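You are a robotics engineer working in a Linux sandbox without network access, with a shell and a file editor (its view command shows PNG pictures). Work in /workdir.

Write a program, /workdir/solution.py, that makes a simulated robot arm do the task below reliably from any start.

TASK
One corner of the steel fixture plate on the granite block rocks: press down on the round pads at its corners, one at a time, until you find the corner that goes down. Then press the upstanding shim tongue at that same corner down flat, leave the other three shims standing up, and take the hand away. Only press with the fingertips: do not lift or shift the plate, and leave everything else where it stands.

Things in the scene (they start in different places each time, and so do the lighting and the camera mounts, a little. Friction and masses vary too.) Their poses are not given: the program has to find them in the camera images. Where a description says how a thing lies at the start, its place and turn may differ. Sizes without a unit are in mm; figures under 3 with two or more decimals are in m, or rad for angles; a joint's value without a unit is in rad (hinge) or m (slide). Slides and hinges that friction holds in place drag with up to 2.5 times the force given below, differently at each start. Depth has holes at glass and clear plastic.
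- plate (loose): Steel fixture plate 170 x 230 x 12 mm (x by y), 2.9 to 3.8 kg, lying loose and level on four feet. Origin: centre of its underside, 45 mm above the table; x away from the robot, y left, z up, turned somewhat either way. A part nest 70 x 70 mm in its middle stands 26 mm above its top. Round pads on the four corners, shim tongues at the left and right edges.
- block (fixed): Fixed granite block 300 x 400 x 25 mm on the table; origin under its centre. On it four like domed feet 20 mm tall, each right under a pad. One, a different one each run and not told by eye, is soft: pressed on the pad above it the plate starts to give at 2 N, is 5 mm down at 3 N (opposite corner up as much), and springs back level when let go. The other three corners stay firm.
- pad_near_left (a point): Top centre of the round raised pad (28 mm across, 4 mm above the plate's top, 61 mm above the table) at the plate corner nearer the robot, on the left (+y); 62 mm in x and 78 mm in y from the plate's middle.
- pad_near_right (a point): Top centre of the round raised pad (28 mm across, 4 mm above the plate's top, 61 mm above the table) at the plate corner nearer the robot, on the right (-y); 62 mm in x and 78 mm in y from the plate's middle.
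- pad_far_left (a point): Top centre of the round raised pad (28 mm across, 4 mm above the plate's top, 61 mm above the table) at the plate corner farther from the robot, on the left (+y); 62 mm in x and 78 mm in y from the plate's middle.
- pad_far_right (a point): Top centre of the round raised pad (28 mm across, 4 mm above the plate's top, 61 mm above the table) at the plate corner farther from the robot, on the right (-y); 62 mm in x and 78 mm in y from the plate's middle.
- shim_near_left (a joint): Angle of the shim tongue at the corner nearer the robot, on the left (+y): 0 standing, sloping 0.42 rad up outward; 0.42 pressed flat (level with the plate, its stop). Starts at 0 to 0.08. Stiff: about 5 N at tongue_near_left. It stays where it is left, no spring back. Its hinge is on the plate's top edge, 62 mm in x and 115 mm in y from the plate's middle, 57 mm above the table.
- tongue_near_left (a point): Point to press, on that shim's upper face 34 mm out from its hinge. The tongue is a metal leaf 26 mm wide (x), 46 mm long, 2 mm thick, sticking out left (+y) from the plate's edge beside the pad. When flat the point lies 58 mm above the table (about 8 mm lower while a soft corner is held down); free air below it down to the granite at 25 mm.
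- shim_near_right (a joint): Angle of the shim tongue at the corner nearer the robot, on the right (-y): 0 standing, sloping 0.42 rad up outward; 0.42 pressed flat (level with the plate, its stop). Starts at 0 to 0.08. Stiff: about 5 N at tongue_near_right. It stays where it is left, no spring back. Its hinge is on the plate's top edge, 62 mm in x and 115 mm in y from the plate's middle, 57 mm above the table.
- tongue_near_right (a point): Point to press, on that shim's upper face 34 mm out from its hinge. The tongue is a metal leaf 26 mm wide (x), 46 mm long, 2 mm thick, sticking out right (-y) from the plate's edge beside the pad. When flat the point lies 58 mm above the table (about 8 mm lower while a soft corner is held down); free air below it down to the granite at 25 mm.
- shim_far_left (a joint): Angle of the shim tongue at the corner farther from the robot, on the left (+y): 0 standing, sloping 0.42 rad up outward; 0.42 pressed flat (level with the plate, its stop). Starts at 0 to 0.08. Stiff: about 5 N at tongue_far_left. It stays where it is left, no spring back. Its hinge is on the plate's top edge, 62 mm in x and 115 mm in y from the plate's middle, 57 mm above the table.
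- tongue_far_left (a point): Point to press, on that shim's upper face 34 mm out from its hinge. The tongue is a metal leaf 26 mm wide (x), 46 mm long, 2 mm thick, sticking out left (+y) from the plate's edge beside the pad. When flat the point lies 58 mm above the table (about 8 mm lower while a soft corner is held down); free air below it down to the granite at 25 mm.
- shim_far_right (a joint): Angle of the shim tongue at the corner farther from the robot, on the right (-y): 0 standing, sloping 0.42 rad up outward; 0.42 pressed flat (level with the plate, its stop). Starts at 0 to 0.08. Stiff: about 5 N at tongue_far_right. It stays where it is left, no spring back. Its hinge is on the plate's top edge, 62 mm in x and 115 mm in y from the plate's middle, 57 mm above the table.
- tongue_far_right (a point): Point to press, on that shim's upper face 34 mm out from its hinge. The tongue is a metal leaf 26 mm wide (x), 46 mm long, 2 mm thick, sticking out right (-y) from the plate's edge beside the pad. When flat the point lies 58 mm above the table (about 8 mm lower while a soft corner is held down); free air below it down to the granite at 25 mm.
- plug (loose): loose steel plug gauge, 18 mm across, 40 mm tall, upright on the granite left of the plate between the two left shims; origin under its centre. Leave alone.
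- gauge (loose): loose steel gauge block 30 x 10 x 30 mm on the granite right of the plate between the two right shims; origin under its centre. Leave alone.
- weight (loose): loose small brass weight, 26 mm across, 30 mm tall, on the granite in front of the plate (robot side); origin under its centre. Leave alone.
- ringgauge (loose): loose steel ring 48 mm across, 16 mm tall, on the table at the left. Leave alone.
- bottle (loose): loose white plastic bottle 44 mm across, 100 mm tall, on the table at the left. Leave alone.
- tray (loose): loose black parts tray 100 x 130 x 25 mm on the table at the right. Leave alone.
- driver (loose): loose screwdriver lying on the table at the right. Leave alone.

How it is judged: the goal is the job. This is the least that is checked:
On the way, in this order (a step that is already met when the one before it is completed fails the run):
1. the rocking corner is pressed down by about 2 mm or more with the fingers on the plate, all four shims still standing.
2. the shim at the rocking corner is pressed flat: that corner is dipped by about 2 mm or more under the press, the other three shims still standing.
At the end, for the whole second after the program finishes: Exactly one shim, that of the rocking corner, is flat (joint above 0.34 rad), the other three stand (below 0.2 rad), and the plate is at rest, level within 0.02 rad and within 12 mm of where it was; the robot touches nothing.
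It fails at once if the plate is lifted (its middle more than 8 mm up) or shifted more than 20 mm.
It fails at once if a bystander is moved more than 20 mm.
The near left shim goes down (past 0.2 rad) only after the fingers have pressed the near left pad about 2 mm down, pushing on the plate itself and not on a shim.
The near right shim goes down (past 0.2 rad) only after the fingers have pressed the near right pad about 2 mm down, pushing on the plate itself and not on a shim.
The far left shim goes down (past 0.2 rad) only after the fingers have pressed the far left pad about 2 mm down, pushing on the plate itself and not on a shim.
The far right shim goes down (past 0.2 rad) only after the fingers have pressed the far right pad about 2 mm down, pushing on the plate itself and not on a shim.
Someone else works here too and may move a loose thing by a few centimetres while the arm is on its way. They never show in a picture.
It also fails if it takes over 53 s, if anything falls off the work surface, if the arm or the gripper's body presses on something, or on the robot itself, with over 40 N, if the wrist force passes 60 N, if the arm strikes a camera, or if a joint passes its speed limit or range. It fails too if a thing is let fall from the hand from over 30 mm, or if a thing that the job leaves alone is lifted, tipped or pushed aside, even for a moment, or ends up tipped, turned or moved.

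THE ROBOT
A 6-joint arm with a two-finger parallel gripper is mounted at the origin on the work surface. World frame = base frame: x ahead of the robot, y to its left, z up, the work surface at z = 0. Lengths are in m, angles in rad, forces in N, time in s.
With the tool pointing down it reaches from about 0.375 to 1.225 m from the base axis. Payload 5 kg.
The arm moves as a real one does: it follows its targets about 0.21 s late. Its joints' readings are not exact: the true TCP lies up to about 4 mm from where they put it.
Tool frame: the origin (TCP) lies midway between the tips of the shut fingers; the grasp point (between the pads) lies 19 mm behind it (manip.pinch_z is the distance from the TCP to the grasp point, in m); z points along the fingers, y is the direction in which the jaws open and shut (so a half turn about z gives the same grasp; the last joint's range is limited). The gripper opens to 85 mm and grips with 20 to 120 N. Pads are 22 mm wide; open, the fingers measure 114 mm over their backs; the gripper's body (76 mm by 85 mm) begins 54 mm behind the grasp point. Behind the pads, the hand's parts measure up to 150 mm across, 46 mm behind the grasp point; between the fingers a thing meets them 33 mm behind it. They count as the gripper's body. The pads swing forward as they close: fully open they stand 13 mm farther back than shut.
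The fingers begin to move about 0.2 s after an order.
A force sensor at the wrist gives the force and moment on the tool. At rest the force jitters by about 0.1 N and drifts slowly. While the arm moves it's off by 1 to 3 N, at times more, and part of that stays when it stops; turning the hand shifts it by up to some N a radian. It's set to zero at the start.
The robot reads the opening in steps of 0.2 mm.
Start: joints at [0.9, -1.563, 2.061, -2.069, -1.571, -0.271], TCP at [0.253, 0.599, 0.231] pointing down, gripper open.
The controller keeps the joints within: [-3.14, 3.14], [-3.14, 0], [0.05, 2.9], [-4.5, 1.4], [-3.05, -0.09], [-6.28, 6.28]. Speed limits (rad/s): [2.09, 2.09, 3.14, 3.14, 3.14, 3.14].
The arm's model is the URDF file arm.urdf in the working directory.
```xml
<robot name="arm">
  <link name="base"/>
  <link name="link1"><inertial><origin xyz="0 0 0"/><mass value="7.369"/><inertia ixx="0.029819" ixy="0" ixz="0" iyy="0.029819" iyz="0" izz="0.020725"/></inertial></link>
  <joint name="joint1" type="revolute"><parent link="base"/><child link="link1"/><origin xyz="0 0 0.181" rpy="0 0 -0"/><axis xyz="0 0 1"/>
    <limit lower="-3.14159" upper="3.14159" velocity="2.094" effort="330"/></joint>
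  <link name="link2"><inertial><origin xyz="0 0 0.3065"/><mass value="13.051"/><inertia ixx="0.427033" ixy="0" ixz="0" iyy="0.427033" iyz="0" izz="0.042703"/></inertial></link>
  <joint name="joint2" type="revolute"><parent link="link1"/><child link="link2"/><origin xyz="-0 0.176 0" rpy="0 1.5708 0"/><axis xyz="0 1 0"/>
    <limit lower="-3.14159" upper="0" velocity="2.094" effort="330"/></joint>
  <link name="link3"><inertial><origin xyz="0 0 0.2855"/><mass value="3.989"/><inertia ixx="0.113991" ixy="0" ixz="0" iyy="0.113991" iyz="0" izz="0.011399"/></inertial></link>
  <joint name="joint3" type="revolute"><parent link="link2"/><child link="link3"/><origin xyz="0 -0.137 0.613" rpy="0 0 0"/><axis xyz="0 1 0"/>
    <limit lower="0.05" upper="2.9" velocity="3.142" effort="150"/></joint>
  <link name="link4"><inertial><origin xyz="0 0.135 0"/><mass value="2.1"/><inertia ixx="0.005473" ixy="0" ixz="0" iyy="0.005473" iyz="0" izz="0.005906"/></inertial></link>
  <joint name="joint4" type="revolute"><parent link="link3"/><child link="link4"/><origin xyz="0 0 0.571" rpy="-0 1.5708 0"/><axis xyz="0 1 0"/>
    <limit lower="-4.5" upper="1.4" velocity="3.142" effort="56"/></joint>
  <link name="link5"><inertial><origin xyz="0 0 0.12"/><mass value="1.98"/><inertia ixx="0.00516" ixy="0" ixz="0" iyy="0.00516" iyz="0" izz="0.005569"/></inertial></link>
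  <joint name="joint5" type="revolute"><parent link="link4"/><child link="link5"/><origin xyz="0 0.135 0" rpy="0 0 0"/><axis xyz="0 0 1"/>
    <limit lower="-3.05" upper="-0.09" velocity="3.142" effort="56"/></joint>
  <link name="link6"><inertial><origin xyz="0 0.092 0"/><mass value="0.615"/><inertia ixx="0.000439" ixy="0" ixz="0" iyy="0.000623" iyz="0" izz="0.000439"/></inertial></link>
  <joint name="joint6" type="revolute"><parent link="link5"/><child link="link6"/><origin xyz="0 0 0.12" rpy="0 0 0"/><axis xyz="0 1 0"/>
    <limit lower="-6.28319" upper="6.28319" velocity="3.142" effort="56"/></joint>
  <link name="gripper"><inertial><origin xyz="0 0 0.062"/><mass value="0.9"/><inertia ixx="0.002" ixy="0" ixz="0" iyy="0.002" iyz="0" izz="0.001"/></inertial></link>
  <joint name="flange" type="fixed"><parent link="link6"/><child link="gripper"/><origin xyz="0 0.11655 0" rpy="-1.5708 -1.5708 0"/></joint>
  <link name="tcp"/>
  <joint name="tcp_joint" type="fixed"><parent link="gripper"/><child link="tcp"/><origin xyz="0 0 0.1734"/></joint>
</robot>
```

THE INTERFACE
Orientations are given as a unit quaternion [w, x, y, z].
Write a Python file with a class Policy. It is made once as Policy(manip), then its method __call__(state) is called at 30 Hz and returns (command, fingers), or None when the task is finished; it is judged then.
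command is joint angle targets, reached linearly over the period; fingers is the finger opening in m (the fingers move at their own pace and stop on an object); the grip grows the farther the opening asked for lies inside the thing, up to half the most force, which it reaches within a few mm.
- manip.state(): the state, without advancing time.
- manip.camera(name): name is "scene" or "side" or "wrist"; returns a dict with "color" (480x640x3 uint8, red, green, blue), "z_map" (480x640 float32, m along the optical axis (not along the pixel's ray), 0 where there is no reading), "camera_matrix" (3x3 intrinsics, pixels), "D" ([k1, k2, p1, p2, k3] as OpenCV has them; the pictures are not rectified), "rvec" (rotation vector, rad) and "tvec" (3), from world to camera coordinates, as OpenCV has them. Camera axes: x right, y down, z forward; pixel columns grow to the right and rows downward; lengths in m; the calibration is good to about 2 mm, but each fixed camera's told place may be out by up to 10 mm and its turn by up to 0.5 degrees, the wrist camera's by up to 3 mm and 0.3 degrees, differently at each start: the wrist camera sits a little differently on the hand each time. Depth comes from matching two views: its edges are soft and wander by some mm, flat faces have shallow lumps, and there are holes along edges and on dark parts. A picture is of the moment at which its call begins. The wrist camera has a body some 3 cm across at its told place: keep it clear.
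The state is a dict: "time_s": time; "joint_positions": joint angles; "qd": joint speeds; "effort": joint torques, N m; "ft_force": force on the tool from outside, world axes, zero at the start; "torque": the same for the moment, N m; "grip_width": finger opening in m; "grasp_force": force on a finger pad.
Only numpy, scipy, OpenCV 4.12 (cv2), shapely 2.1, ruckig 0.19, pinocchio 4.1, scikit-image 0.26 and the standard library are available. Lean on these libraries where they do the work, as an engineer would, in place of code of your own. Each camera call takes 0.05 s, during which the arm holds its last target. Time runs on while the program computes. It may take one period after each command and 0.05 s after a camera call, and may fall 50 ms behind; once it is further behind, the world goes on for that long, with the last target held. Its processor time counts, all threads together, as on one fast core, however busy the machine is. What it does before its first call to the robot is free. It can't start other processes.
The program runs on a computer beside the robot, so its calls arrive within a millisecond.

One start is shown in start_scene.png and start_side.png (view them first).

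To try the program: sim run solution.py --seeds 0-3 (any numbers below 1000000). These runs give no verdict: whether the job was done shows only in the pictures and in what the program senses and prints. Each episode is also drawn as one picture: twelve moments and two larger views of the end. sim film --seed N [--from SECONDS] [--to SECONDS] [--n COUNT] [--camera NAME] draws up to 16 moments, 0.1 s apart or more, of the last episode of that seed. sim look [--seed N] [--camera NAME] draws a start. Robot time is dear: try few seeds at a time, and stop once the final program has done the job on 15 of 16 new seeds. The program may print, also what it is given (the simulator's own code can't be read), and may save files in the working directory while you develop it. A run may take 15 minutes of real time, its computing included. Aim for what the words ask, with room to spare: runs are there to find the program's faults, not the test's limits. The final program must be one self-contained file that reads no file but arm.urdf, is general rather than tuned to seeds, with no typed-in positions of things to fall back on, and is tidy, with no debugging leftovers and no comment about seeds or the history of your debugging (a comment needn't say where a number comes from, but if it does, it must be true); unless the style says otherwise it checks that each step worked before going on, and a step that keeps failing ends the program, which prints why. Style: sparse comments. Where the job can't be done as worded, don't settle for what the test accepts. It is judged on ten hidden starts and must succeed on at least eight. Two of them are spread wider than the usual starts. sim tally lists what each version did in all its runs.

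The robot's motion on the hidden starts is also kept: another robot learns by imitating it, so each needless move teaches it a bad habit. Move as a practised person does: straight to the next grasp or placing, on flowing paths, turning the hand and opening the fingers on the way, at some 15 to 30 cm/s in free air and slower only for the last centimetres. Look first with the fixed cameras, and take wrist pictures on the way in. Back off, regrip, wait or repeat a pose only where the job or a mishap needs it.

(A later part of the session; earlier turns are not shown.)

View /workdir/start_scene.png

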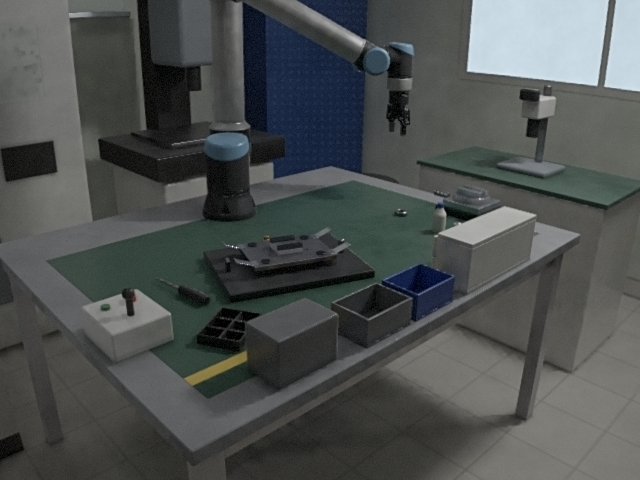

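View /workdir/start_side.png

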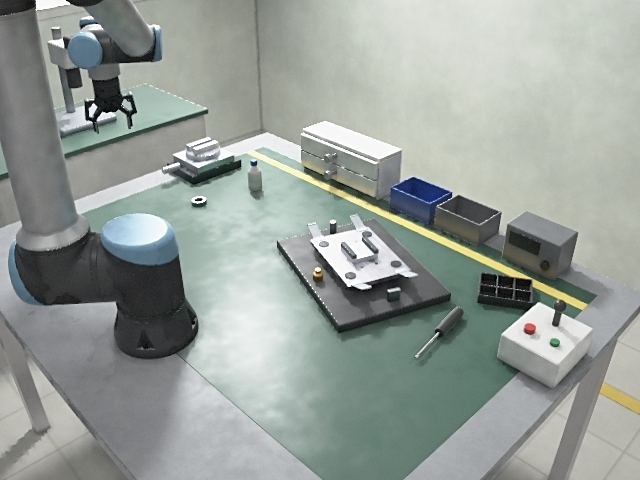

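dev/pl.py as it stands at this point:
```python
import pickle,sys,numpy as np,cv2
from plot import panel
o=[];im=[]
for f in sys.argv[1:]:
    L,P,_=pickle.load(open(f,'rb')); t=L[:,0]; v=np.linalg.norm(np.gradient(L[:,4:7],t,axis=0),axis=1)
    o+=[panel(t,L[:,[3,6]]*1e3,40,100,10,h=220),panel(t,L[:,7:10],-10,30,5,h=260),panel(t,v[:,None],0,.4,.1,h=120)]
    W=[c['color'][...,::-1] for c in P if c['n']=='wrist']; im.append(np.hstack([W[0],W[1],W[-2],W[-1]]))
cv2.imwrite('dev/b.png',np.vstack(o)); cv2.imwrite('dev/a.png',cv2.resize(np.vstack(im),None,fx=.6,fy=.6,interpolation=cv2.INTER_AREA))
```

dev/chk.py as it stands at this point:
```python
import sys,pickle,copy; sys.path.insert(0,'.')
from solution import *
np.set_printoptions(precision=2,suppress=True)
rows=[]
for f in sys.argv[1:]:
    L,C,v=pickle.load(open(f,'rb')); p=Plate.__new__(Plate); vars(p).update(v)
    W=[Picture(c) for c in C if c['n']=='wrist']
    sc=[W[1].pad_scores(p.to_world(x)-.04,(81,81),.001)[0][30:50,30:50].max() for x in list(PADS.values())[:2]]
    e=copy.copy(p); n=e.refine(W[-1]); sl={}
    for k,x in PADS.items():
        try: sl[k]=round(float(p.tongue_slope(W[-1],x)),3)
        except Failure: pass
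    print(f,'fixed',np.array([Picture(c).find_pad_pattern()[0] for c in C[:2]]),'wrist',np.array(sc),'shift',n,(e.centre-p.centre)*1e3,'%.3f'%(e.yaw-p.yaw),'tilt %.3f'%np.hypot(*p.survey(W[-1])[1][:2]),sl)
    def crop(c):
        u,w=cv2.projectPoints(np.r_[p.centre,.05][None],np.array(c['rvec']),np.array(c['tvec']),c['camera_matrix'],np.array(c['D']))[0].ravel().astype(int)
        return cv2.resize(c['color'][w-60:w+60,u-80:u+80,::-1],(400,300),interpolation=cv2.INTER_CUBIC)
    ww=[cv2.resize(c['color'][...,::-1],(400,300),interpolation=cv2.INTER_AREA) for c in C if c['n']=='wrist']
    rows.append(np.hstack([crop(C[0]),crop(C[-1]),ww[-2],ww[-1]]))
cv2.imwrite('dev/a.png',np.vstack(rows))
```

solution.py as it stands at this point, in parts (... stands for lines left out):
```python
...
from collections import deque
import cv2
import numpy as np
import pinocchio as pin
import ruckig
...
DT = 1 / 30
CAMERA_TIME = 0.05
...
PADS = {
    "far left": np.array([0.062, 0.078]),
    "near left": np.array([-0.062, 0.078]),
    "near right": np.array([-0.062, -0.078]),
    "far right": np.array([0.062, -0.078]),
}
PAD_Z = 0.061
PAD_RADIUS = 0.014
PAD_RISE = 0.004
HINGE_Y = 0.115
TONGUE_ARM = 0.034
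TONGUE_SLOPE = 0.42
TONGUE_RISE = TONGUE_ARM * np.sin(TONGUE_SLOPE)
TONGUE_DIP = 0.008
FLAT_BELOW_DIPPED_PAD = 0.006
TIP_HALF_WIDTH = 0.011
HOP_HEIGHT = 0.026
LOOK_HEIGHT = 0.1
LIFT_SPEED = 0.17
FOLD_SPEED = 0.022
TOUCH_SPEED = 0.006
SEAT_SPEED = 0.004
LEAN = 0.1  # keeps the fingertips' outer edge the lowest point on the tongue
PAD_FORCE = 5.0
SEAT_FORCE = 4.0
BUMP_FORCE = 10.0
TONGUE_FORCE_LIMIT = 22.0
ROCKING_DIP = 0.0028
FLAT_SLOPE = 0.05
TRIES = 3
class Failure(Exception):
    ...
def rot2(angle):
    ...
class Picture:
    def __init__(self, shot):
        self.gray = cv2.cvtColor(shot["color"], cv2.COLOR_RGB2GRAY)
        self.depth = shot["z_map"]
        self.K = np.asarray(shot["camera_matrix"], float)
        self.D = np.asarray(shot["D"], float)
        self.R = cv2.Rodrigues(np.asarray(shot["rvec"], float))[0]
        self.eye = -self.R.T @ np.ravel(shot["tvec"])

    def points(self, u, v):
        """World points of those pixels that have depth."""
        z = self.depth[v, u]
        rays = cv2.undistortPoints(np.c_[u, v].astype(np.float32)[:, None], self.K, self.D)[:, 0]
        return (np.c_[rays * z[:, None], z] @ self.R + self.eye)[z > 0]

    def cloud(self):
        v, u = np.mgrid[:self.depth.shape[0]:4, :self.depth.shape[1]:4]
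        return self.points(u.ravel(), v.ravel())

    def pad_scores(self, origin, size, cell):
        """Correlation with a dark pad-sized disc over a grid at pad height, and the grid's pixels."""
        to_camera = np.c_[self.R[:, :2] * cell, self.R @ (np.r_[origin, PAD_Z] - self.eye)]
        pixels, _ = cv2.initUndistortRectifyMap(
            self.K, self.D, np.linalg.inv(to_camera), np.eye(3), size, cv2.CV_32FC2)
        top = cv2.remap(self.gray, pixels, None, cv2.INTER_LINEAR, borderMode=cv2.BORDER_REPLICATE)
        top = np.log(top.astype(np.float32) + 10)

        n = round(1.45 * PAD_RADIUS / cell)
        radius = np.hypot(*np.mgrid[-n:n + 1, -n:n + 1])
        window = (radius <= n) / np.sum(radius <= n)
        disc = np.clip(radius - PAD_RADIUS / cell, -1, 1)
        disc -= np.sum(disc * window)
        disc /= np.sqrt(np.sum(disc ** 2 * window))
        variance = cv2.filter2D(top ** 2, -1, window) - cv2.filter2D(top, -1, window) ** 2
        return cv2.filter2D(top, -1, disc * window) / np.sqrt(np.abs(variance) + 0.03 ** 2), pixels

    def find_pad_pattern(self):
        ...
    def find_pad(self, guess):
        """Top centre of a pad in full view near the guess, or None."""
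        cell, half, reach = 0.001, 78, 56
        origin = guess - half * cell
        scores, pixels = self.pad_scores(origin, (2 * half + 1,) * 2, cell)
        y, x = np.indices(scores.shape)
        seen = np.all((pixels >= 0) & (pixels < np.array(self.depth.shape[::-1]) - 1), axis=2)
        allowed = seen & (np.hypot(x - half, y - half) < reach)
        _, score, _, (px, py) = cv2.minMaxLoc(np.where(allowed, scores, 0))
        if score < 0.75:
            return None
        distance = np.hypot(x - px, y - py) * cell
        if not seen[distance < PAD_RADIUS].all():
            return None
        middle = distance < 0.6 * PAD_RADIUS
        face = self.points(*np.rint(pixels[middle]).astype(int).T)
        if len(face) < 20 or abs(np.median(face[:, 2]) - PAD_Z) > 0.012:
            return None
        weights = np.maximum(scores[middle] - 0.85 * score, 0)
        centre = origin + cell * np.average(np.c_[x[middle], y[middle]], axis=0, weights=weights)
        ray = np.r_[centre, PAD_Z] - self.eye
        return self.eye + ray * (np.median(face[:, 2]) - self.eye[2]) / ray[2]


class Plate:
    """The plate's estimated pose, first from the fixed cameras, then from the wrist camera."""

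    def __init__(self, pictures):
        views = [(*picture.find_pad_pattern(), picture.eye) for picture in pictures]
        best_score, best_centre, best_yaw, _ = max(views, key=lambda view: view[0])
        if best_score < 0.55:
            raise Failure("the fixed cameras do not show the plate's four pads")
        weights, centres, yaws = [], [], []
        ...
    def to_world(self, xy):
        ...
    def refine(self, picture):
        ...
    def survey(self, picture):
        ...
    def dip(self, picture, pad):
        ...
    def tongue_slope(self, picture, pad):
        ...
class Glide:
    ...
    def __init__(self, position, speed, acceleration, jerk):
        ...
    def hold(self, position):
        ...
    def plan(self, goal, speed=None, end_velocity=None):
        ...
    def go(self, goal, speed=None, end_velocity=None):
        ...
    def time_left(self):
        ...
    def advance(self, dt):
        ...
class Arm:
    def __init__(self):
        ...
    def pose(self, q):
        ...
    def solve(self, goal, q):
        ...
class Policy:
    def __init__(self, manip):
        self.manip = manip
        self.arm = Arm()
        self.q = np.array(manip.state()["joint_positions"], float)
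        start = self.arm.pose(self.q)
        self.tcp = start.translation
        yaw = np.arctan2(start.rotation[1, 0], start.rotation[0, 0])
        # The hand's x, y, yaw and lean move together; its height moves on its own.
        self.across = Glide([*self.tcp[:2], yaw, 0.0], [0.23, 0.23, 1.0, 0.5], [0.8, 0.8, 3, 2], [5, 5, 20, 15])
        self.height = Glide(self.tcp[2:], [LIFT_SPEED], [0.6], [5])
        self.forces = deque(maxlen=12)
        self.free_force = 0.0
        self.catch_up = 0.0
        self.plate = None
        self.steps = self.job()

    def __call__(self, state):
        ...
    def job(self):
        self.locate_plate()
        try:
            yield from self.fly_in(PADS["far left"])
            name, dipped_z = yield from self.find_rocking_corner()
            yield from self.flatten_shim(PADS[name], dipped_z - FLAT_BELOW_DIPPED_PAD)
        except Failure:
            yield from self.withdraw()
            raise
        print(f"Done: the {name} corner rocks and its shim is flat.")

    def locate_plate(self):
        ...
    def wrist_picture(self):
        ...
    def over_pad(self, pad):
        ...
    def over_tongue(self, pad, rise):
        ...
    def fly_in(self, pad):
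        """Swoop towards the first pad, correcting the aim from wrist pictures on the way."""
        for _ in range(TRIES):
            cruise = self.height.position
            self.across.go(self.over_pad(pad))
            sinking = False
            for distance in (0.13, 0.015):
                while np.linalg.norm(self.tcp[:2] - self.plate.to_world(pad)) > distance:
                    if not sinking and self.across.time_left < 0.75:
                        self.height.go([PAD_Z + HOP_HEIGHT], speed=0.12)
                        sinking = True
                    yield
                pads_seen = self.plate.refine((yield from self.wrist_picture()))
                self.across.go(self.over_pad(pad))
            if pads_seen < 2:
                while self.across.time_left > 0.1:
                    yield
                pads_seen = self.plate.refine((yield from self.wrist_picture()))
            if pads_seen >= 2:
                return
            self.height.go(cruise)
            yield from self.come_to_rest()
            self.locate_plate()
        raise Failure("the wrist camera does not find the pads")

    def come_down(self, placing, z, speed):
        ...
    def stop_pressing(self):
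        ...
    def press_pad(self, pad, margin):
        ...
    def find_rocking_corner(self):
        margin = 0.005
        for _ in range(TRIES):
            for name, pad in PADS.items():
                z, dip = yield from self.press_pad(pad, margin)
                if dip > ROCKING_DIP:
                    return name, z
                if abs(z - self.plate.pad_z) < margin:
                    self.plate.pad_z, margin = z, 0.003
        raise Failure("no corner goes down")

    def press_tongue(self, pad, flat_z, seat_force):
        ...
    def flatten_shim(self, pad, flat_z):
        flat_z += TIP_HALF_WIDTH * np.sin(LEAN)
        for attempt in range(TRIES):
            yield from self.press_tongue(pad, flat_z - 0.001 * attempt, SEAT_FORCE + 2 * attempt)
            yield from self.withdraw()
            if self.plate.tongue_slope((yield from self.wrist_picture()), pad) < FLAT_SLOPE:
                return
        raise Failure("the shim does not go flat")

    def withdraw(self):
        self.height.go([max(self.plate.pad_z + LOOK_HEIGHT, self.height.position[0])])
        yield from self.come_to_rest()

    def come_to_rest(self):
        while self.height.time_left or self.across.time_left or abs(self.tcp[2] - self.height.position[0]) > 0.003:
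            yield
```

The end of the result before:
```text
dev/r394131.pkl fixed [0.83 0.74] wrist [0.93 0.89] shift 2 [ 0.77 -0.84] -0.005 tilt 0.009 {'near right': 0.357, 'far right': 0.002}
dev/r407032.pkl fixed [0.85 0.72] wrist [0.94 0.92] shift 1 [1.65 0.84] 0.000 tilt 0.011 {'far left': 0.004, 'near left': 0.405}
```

```bash
cd /workdir; sed -i 's/time_left < 0.75:/time_left < 0.95:/; /^SEAT_SPEED/d; s/-SEAT_SPEED/-TOUCH_SPEED/' solution.py
cat > dev/go.sh <<'E'
cd /workdir; cat solution.py dev/tail.py > dev/t.py; sim run dev/t.py --seeds $1 > dev/out.txt; grep -v -e drawn -e printed dev/out.txt | sed 's/(forces.*limit)//'; F=$(grep -o 'dev/r[0-9]*.pkl' dev/out.txt); python3 dev/pl.py $F; python3 dev/chk.py $F
E
bash dev/go.sh 2-6
```

View /workdir/dev/a.png

View /workdir/dev/b.png

```text
seed 2: ran (12.37 s)
  peaks : {'wrist_N': 17.8, 'joint_speed': 0.25}
    0.00 __init__ None c=[508.4  80.3] yaw=0.070 z=61.0
    2.00 refine 1 c=[504.9  69.5] yaw=0.070 z=57.4
    2.52 refine 2 c=[505.6  71.8] yaw=0.083 z=57.8
    4.00 dip 0.09 at z 59.0
    6.75 dip 4.99 at z 54.7
    10.97 tongue_slope -0.010
    Done: the near left corner rocks and its shim is flat.
    dev/r414409.pkl
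seed 3: ran (14.1 s)
  peaks : {'wrist_N': 20.98, 'joint_speed': 0.25}
    0.00 __init__ None c=[ 552.6 -134.3] yaw=-0.340 z=61.0
    3.03 refine 2 c=[ 550.2 -123. ] yaw=-0.336 z=61.5
    3.48 refine 2 c=[ 551.4 -124.2] yaw=-0.336 z=61.5
    5.67 dip 0.56 at z 58.8
    8.38 dip 4.75 at z 54.5
    12.70 tongue_slope -0.015
    Done: the near left corner rocks and its shim is flat.
    dev/r402069.pkl
seed 4: ran (14.38 s)
  peaks : {'wrist_N': 16.91, 'joint_speed': 0.25}
    0.00 __init__ None c=[521. 114.] yaw=-0.050 z=61.0
    1.93 refine 2 c=[529.9 118. ] yaw=-0.057 z=57.3
    2.42 refine 2 c=[531.7 117.6] yaw=-0.055 z=57.1
    3.80 dip 0.41 at z 59.0
    5.85 dip 0.08 at z 59.0
    8.77 dip 4.71 at z 54.6
    12.98 tongue_slope 0.002
    Done: the near right corner rocks and its shim is flat.
    dev/r396581.pkl
seed 5: ran (10.08 s)
  peaks : {'wrist_N': 16.79, 'joint_speed': 0.28}
    0.00 __init__ None c=[531.5 166.1] yaw=0.130 z=61.0
    1.67 refine 2 c=[534.7 168.9] yaw=0.123 z=57.0
    2.12 refine 2 c=[535.8 169.4] yaw=0.124 z=57.1
    4.37 dip 5.11 at z 54.2
    8.68 tongue_slope -0.006
    Done: the far left corner rocks and its shim is flat.
    dev/r384970.pkl
seed 6: ran (13.32 s, 0.06 s of it while the program computed)
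  peaks : {'wrist_N': 17.69, 'joint_speed': 0.26}
    0.00 __init__ None c=[528.5 -23.1] yaw=0.260 z=61.0
    2.46 refine 1 c=[528.8 -18.5] yaw=0.260 z=61.2
    2.94 refine 2 c=[529.  -19.3] yaw=0.252 z=61.1
    5.03 dip 0.31 at z 58.9
    7.71 dip 4.55 at z 54.7
    11.93 tongue_slope -0.002
    Done: the near left corner rocks and its shim is flat.
    dev/r410166.pkl
5 run
dev/r414409.pkl fixed [0.87 0.61] wrist [0.96 0.89] shift 1 [-2.09  0.2 ] 0.000 tilt 0.001 {'far left': 0.436, 'near left': -0.01}
dev/r402069.pkl fixed [0.79 0.82] wrist [0.96 0.91] shift 1 [-2.03  1.52] 0.000 tilt 0.008 {'far left': 0.367, 'near left': -0.015}
dev/r396581.pkl fixed [0.88 0.77] wrist [0.93 0.76] shift 2 [-1.79 -0.61] 0.003 tilt 0.004 {'near right': 0.002, 'far right': 0.382}
dev/r384970.pkl fixed [0.84 0.76] wrist [0.95 0.93] shift 1 [0.82 1.1 ] 0.000 tilt 0.005 {'far left': -0.006, 'near left': 0.408}
dev/r410166.pkl fixed [0.89 0.82] wrist [0.93 0.91] shift 1 [-2.35 -0.15] 0.000 tilt 0.004 {'far left': 0.373, 'near left': -0.002}
```

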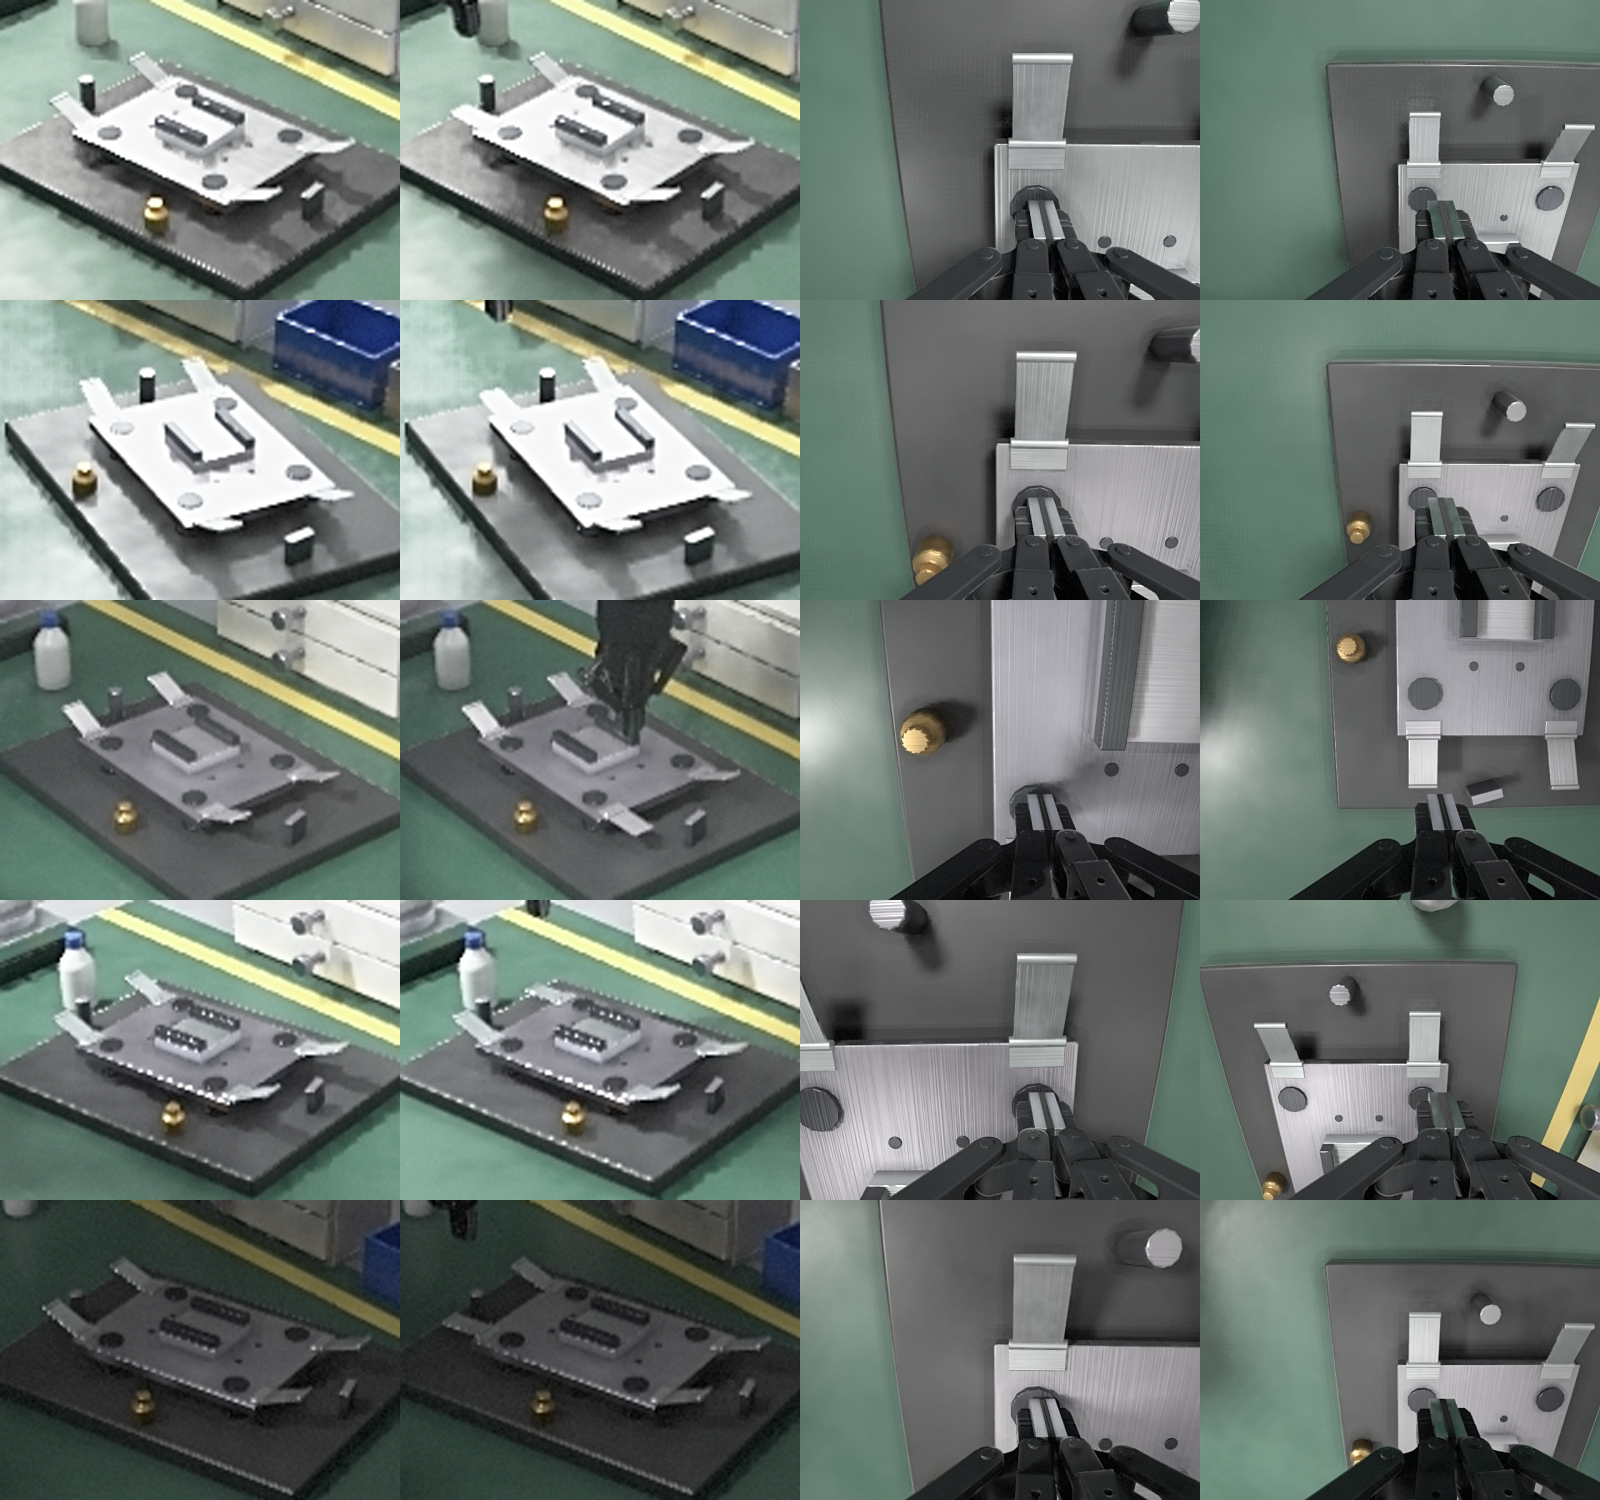

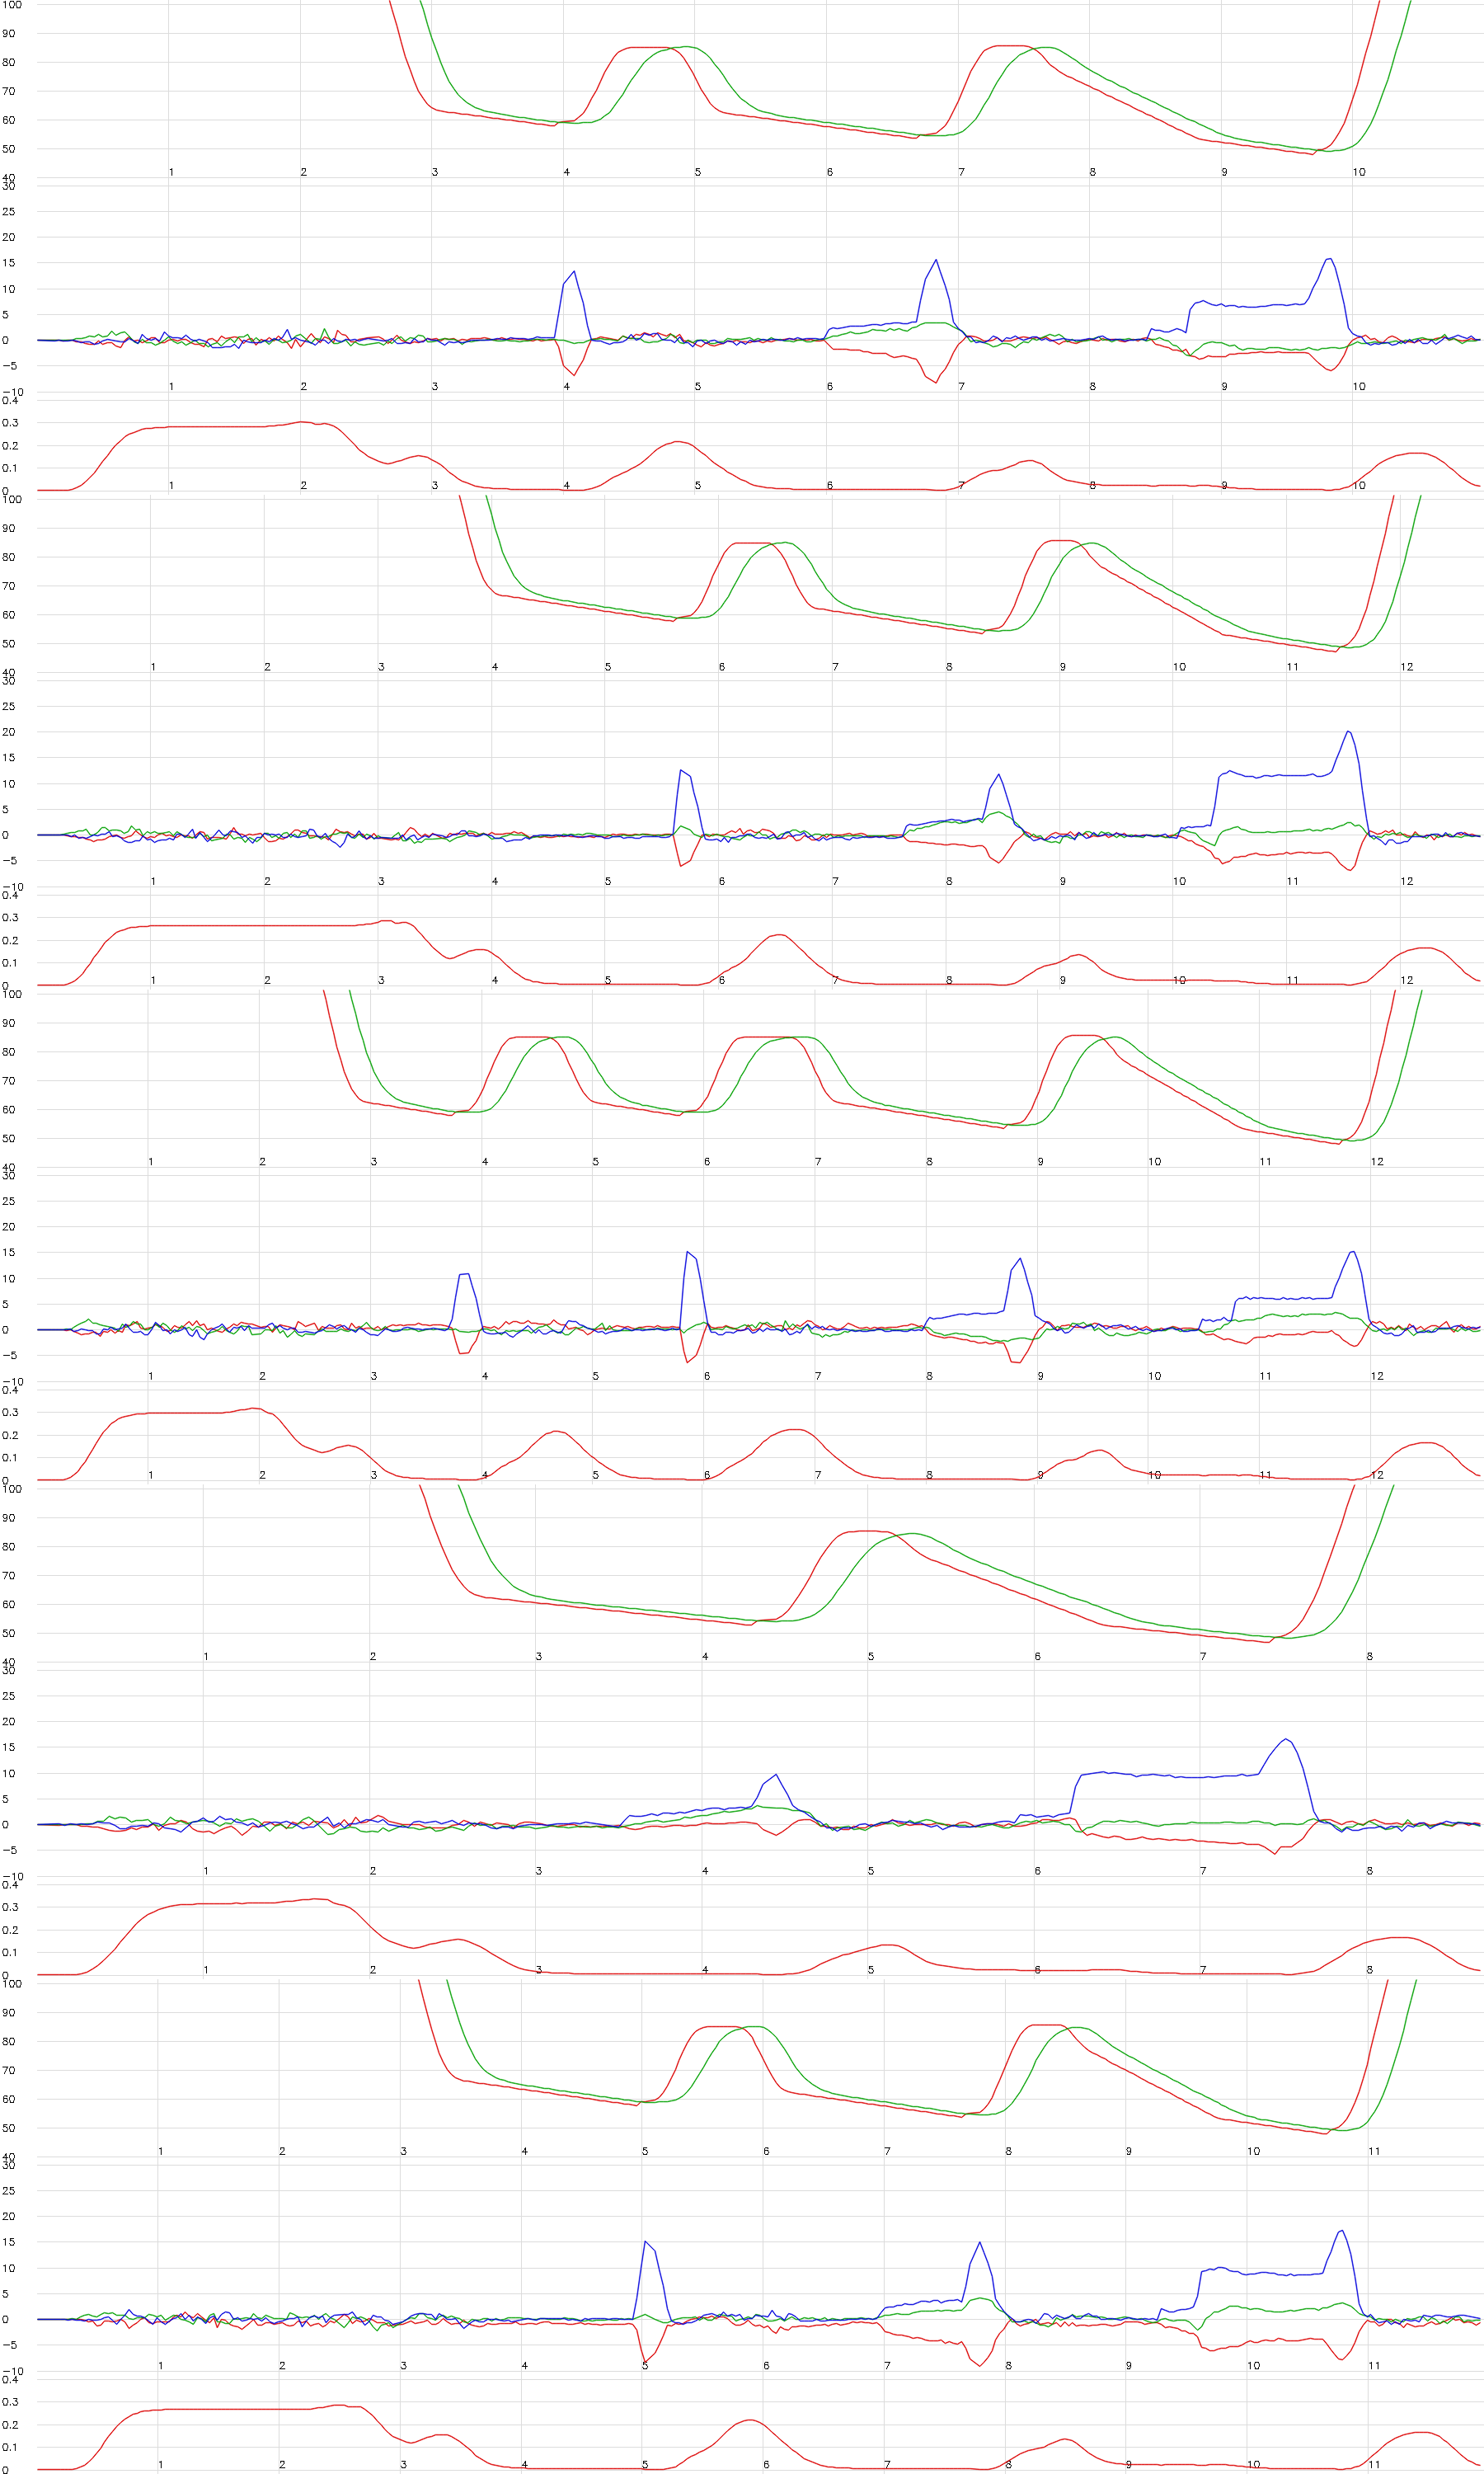

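```bash
cd /workdir; cat > dev/x.py <<'E'
import sys,pickle,glob; sys.path.insert(0,'.')
from solution import *
rows=[]
for f in sorted(glob.glob('dev/r*.pkl')):
    L,C,v=pickle.load(open(f,'rb')); p=Plate.__new__(Plate); vars(p).update(v)
    W=[Picture(c) for c in C if c['n']=='wrist']; r=[];o=[]
    for w in W[:2]:
        vv,uu=np.mgrid[:480,:640]; Z=np.zeros((480,640),'f4'); Z[w.depth>0]=w.points(uu.ravel(),vv.ravel())[:,2]
        for x in list(PADS.values())[:2]:
            s,px=w.pad_scores(p.to_world(x)-.078,(157,157),.001); d=np.hypot(*(np.indices(s.shape)-78))
            o.append('%.2f/%.2f'%(s[d<8].max(),s[(d>16)&(d<56)].max()))
            r+=[cv2.remap(w.gray,px,None,1),np.clip((cv2.remap(Z,px,None,0)-p.pad_z+.01)*16000,0,255).astype('u1')]
    print(f,o); rows.append(np.hstack(r))
cv2.imwrite('dev/a.png',np.vstack(rows))
E
python3 dev/x.py
```

View /workdir/dev/a.png

```text
dev/r384970.pkl ['0.95/0.45', '0.92/0.57', '0.95/0.52', '0.93/0.67']
dev/r394131.pkl ['0.35/0.55', '0.88/0.63', '0.93/0.61', '0.89/0.54']
dev/r396581.pkl ['0.92/0.57', '0.89/0.61', '0.93/0.58', '0.76/0.56']
dev/r402069.pkl ['0.91/0.60', '0.94/0.58', '0.96/0.55', '0.91/0.53']
dev/r407032.pkl ['0.95/0.53', '0.94/0.70', '0.94/0.58', '0.92/0.52']
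dev/r410166.pkl ['0.28/0.55', '0.92/0.53', '0.93/0.57', '0.91/0.39']
dev/r414409.pkl ['0.56/0.56', '0.92/0.54', '0.96/0.52', '0.89/0.54']
```

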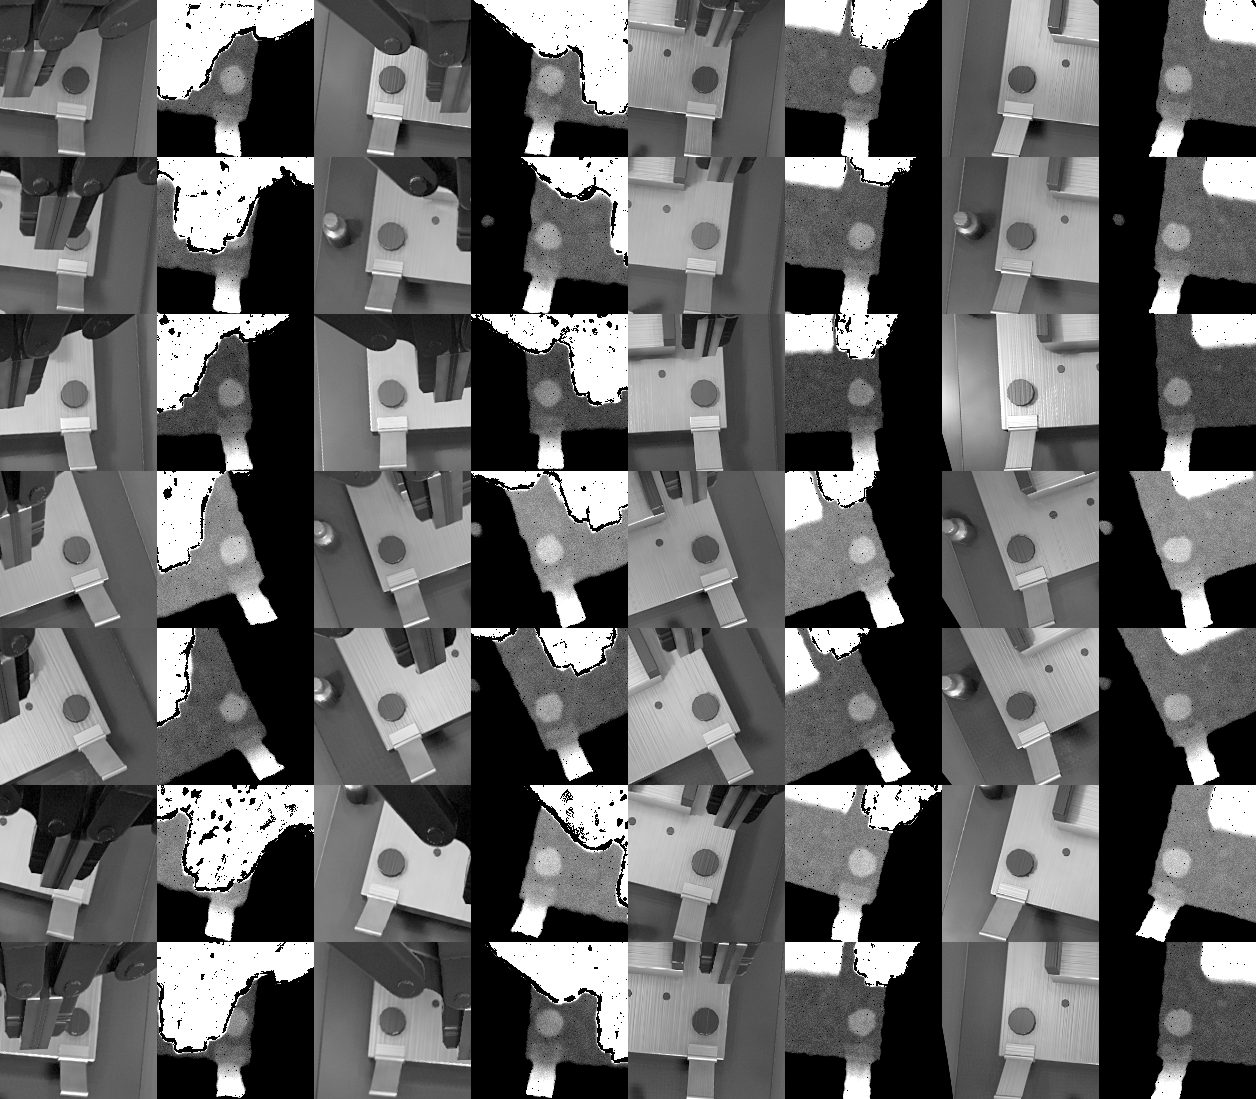

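```bash
cd /workdir; python3 - <<'E'
s=open('solution.py').read()
def between(a,b,new):
    global s
    i=s.index(a); j=s.index(b,i); s=s[:i]+new+s[j:]
def rep(a,b):
    global s
    assert s.count(a)==1,a; s=s.replace(a,b)
between('    def points(self','    def pad_scores','''    def cloud(self):
        v, u = np.mgrid[:self.depth.shape[0]:4, :self.depth.shape[1]:4].reshape(2, -1)
        z = self.depth[v, u]
        rays = cv2.undistortPoints(np.c_[u, v].astype(np.float32)[:, None], self.K, self.D)[:, 0]
        return (np.c_[rays * z[:, None], z] @ self.R + self.eye)[z > 0]

''')
rep("top = np.log(top.astype(np.float32) + 10)","top = cv2.GaussianBlur(np.log(top.astype(np.float32) + 10), (5, 5), 0.001 / cell)")
between('        cell, half, reach','\n\nclass Plate','''        cell, half, reach = 0.00125, 62, 0.056
        origin = guess - half * cell
        scores, pixels = self.pad_scores(origin, (2 * half + 1,) * 2, cell)
        y, x = np.indices(scores.shape) * cell + origin[::-1, None, None]
        rays = np.dstack([x, y, np.full_like(x, PAD_Z)]) - self.eye
        depth = cv2.remap(self.depth, pixels, None, cv2.INTER_NEAREST, borderValue=-1)
        z = self.eye[2] + rays[..., 2] * depth / (rays @ self.R[2])
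        level = np.abs(z - PAD_Z + PAD_RISE) < 0.012
        clutter = cv2.blur((~level & (depth != 0)).astype(np.float32), (25, 25))
        allowed = (clutter < 0.05) & (np.hypot(x - guess[0], y - guess[1]) < reach)
        _, score, _, (col, row) = cv2.minMaxLoc(np.where(allowed, scores, 0))
        middle = np.hypot(x - x[row, col], y - y[row, col]) < 0.6 * PAD_RADIUS
        if score < 0.6 or np.sum(middle & level) < 15:
            return None
        ray = np.average(rays[middle], axis=0, weights=np.maximum(scores[middle] - 0.85 * score, 0))
        return self.eye + ray * (np.median(z[middle & level]) - self.eye[2]) / ray[2]
''')
rep("[0.23, 0.23, 1.0, 0.5]","[0.2, 0.22, 1.0, 0.5]")
between("        for _ in range(TRIES):\n            cruise","            self.height.go(cruise)",'''        cruise = self.height.position
        for _ in range(TRIES):
            self.across.go(self.over_pad(pad))
            sinking, pads_seen = False, []
            for distance in (0.13, 0.015, 0.003):
                while np.linalg.norm(self.tcp[:2] - self.plate.to_world(pad)) > distance and self.moving():
                    if not sinking and self.across.time_left < 0.95:
                        self.height.go([PAD_Z + 2 * HOP_HEIGHT], speed=0.12)
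                        sinking = True
                    yield
                pads_seen.append(self.plate.refine((yield from self.wrist_picture())))
                self.across.go(self.over_pad(pad))
                if any(pads_seen[1:]) and max(pads_seen) >= 2:
                    return
''')
s=s[:s.index("    def come_to_rest")]+'''    def moving(self):
        lag = np.linalg.norm(self.tcp - np.r_[self.across.position[:2], self.height.position])
        return self.height.time_left > 0 or self.across.time_left > 0 or lag > 0.003

    def come_to_rest(self):
        while self.moving():
            yield
'''
open('solution.py','w').write(s)
E
cat > dev/x.py <<'E'
import sys,pickle,glob,copy,time; sys.path.insert(0,'.')
from solution import *
rng=np.random.default_rng(0)
for f in sorted(glob.glob('dev/r*.pkl')):
    L,C,v=pickle.load(open(f,'rb')); p=Plate([Picture(c) for c in C[:2]]); o=[(np.linalg.norm(p.centre-v['centre'])*1e3).round(1)]
    for w in [Picture(c) for c in C if c['n']=='wrist'][:2]:
        r=[]; t=time.time()
        for k in range(12):
            e=copy.copy(p); e.centre=v['centre']+rot2(k*.52)@[.04,0]; n=e.refine(w); r.append((n,np.linalg.norm(e.centre-v['centre'])*1e3))
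        r=np.array(r); o.append('n %d-%d err %.1f  %.0fms'%(r[:,0].min(),r[:,0].max(),r[:,1].max(),(time.time()-t)/.012))
    print(*o,sep=' | ')
E
python3 dev/x.py
```

```text
5.4 | n 2-2 err 1.3  28ms | n 2-2 err 0.2  27ms
7.3 | n 1-1 err 0.9  17ms | n 2-2 err 0.1  19ms
11.2 | n 2-2 err 1.8  21ms | n 2-2 err 0.3  24ms
10.1 | n 2-2 err 1.7  23ms | n 2-2 err 0.2  20ms
9.3 | n 2-2 err 1.5  23ms | n 3-3 err 1.0  24ms
3.8 | n 1-1 err 1.0  24ms | n 2-2 err 0.2  23ms
8.9 | n 1-1 err 2.6  25ms | n 2-2 err 0.2  24ms
```

```bash
cd /workdir; python3 - <<'E'
s=open('solution.py').read()
def rep(a,b):
    global s
    assert s.count(a)==1,a; s=s.replace(a,b)
rep("name, dipped_z = yield","name, dipped_z, dip = yield")
rep("return name, z\n","return name, z, dip\n")
rep("            yield from self.flatten_shim","            slope = yield from self.flatten_shim")
rep("corner rocks and its shim is flat.","corner went down {dip * 1000:.1f} mm; its shim is flat ({slope:+.3f} rad).")
rep("""            if self.plate.tongue_slope((yield from self.wrist_picture()), pad) < FLAT_SLOPE:
                return
""","""            slope = self.plate.tongue_slope((yield from self.wrist_picture()), pad)
            if slope < FLAT_SLOPE:
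                return slope
""")
open('solution.py','w').write(s)
E
cat solution.py dev/tail.py - > dev/m.py <<'E'
_l=_P.locate_plate;_t=_P.press_tongue;_n=[]
def l(s): _l(s); s.plate.centre=s.plate.centre+[.025,-.025]
def t(s,pad,z,f):
    _n.append(1); yield from (_t(s,pad,z+.001,-5) if len(_n)==1 else _t(s,pad,z,f))
_P.locate_plate=l;_P.press_tongue=t
E
sim run dev/m.py --seeds 7; sed -n '/^class Policy/,$p' solution.py
```

```text
seed 7: ran (20.88 s)
  peaks (forces smoothed over 0.04 s; joint_speed as a share of its limit): {'wrist_N': 19.29, 'joint_speed': 0.24}
  printed:
    0.00 __init__ None c=[502.    5.7] yaw=-0.040 z=61.0
    2.53 refine 1 c=[507.3  -3.2] yaw=-0.040 z=61.6
    2.92 refine 2 c=[508.1  -4.1] yaw=-0.027 z=60.4
    4.97 dip 0.45 at z 58.9
    6.98 dip -0.12 at z 59.3
    9.20 dip -0.04 at z 59.2
    12.15 dip 5.21 at z 54.2
    15.87 tongue_slope 0.095
    19.48 tongue_slope 0.010
    Done: the far right corner went down 5.2 mm; its shim is flat (+0.010 rad).
    dev/r371721.pkl
seed 7 drawn, picture: /workdir/pics/film_18_7.png
1 run
class Policy:
    def __init__(self, manip):
        self.manip = manip
        self.arm = Arm()
        self.q = np.array(manip.state()["joint_positions"], float)
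        start = self.arm.pose(self.q)
        self.tcp = start.translation
        yaw = np.arctan2(start.rotation[1, 0], start.rotation[0, 0])
        # The hand's x, y, yaw and lean move together; its height moves on its own.
        self.across = Glide([*self.tcp[:2], yaw, 0.0], [0.2, 0.22, 1.0, 0.5], [0.8, 0.8, 3, 2], [5, 5, 20, 15])
        self.height = Glide(self.tcp[2:], [LIFT_SPEED], [0.6], [5])
        self.forces = deque(maxlen=12)
        self.free_force = 0.0
        self.catch_up = 0.0
        self.plate = None
        self.steps = self.job()

    def __call__(self, state):
        self.tcp = self.arm.pose(state["joint_positions"]).translation
        self.forces.append(state["ft_force"][2])
        try:
            next(self.steps)
            dt, self.catch_up = DT + self.catch_up, 0.0
            x, y, yaw, lean = self.across.advance(dt)
            goal = pin.SE3(pin.rpy.rpyToMatrix(np.pi, lean, yaw), np.r_[x, y, self.height.advance(dt)])
            self.q = self.arm.solve(goal, self.q)
        except StopIteration:
            return None
        except Failure as failure:
            print(f"Stopped: {failure}.")
            return None
        return self.q, 0.0

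    def job(self):
        self.locate_plate()
        try:
            yield from self.fly_in(PADS["far left"])
            name, dipped_z, dip = yield from self.find_rocking_corner()
            slope = yield from self.flatten_shim(PADS[name], dipped_z - FLAT_BELOW_DIPPED_PAD)
        except Failure:
            yield from self.withdraw()
            raise
        print(f"Done: the {name} corner went down {dip * 1000:.1f} mm; its shim is flat ({slope:+.3f} rad).")

    def locate_plate(self):
        self.plate = Plate([Picture(self.manip.camera(name)) for name in ("side", "scene")])

    def wrist_picture(self):
        # The target is held during the call: make that time up half before and half after it.
        self.catch_up = CAMERA_TIME / 2
        yield
        self.catch_up = CAMERA_TIME / 2
        return Picture(self.manip.camera("wrist"))

    def over_pad(self, pad):
        return np.r_[self.plate.to_world(pad), self.plate.yaw + np.pi / 2, 0.0]

    def over_tongue(self, pad, rise):
        """Hand placing that puts the fingertips' outer edge on the press point, `rise` above flat."""
        side = np.sign(pad[1])
        out = np.sqrt(TONGUE_ARM ** 2 - np.clip(rise, 0, TONGUE_RISE) ** 2) - TIP_HALF_WIDTH
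        return np.r_[self.plate.to_world([pad[0], side * (HINGE_Y + out)]), self.plate.yaw + np.pi / 2, side * LEAN]

    def fly_in(self, pad):
        """Swoop towards the first pad, correcting the aim from wrist pictures on the way."""
        cruise = self.height.position
        for _ in range(TRIES):
            self.across.go(self.over_pad(pad))
            sinking, pads_seen = False, []
            for distance in (0.13, 0.015, 0.003):
                while np.linalg.norm(self.tcp[:2] - self.plate.to_world(pad)) > distance and self.moving():
                    if not sinking and self.across.time_left < 0.95:
                        self.height.go([PAD_Z + 2 * HOP_HEIGHT], speed=0.12)
                        sinking = True
                    yield
                pads_seen.append(self.plate.refine((yield from self.wrist_picture())))
                self.across.go(self.over_pad(pad))
                if any(pads_seen[1:]) and max(pads_seen) >= 2:
                    return
            self.height.go(cruise)
            yield from self.come_to_rest()
            self.locate_plate()
        raise Failure("the wrist camera does not find the pads")

    def come_down(self, placing, z, speed):
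        """Arc over to the placing and sink through z at the given speed, re-zeroing the force."""
        clear_z = max(self.plate.pad_z + HOP_HEIGHT, z + 0.01)
        if self.height.position[0] < clear_z:
            self.height.go([clear_z])
            while self.height.position[0] < self.plate.pad_z + 0.002:
                yield
        self.across.go(placing)
        while self.across.time_left > max(self.height.plan([z], end_velocity=-speed).duration - 0.1, 0):
            yield
        self.height.go([z], end_velocity=-speed)
        while self.tcp[2] > z and self.forces[-1] < self.free_force + BUMP_FORCE:
            yield
        self.free_force = np.median(self.forces)

    def stop_pressing(self):
        # The target runs ahead of the arm, so pull it back to where the arm is.
        self.height.hold(self.tcp[2:])

    def press_pad(self, pad, margin):
        """Press until the pad resists; returns the height reached and the corner's dip."""
        yield from self.come_down(self.over_pad(pad), self.plate.pad_z + margin, TOUCH_SPEED)
        while self.forces[-1] < self.free_force + PAD_FORCE:
            if self.tcp[2] < self.plate.pad_z - 0.013:
                raise Failure("the fingers meet no pad")
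            yield
        z = self.tcp[2]
        self.stop_pressing()
        return z, self.plate.dip((yield from self.wrist_picture()), pad)

    def find_rocking_corner(self):
        margin = 0.005
        for _ in range(TRIES):
            for name, pad in PADS.items():
                z, dip = yield from self.press_pad(pad, margin)
                if dip > ROCKING_DIP:
                    return name, z, dip
                if abs(z - self.plate.pad_z) < margin:
                    self.plate.pad_z, margin = z, 0.003
        raise Failure("no corner goes down")

    def press_tongue(self, pad, flat_z, seat_force):
        """Follow the tongue down its arc until the force rises above the hinge's drag."""
        standing_z = flat_z + TONGUE_DIP + TONGUE_RISE
        yield from self.come_down(self.over_tongue(pad, TONGUE_RISE), standing_z + 0.004, FOLD_SPEED)
        seating_z = flat_z + 0.003
        self.height.go([seating_z], speed=FOLD_SPEED, end_velocity=-TOUCH_SPEED)
        limit = self.free_force + TONGUE_FORCE_LIMIT
        seating = False
        while self.forces[-1] < limit and self.tcp[2] > flat_z - 0.004:
            if not seating and self.tcp[2] < seating_z:
                limit, seating = min(limit, np.median(self.forces) + seat_force), True
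            self.across.go(self.over_tongue(pad, self.height.position[0] - flat_z))
            yield
        self.stop_pressing()

    def flatten_shim(self, pad, flat_z):
        flat_z += TIP_HALF_WIDTH * np.sin(LEAN)
        for attempt in range(TRIES):
            yield from self.press_tongue(pad, flat_z - 0.001 * attempt, SEAT_FORCE + 2 * attempt)
            yield from self.withdraw()
            slope = self.plate.tongue_slope((yield from self.wrist_picture()), pad)
            if slope < FLAT_SLOPE:
                return slope
        raise Failure("the shim does not go flat")

    def withdraw(self):
        self.height.go([max(self.plate.pad_z + LOOK_HEIGHT, self.height.position[0])])
        yield from self.come_to_rest()

    def moving(self):
        lag = np.linalg.norm(self.tcp - np.r_[self.across.position[:2], self.height.position])
        return self.height.time_left > 0 or self.across.time_left > 0 or lag > 0.003

    def come_to_rest(self):
        while self.moving():
            yield
```

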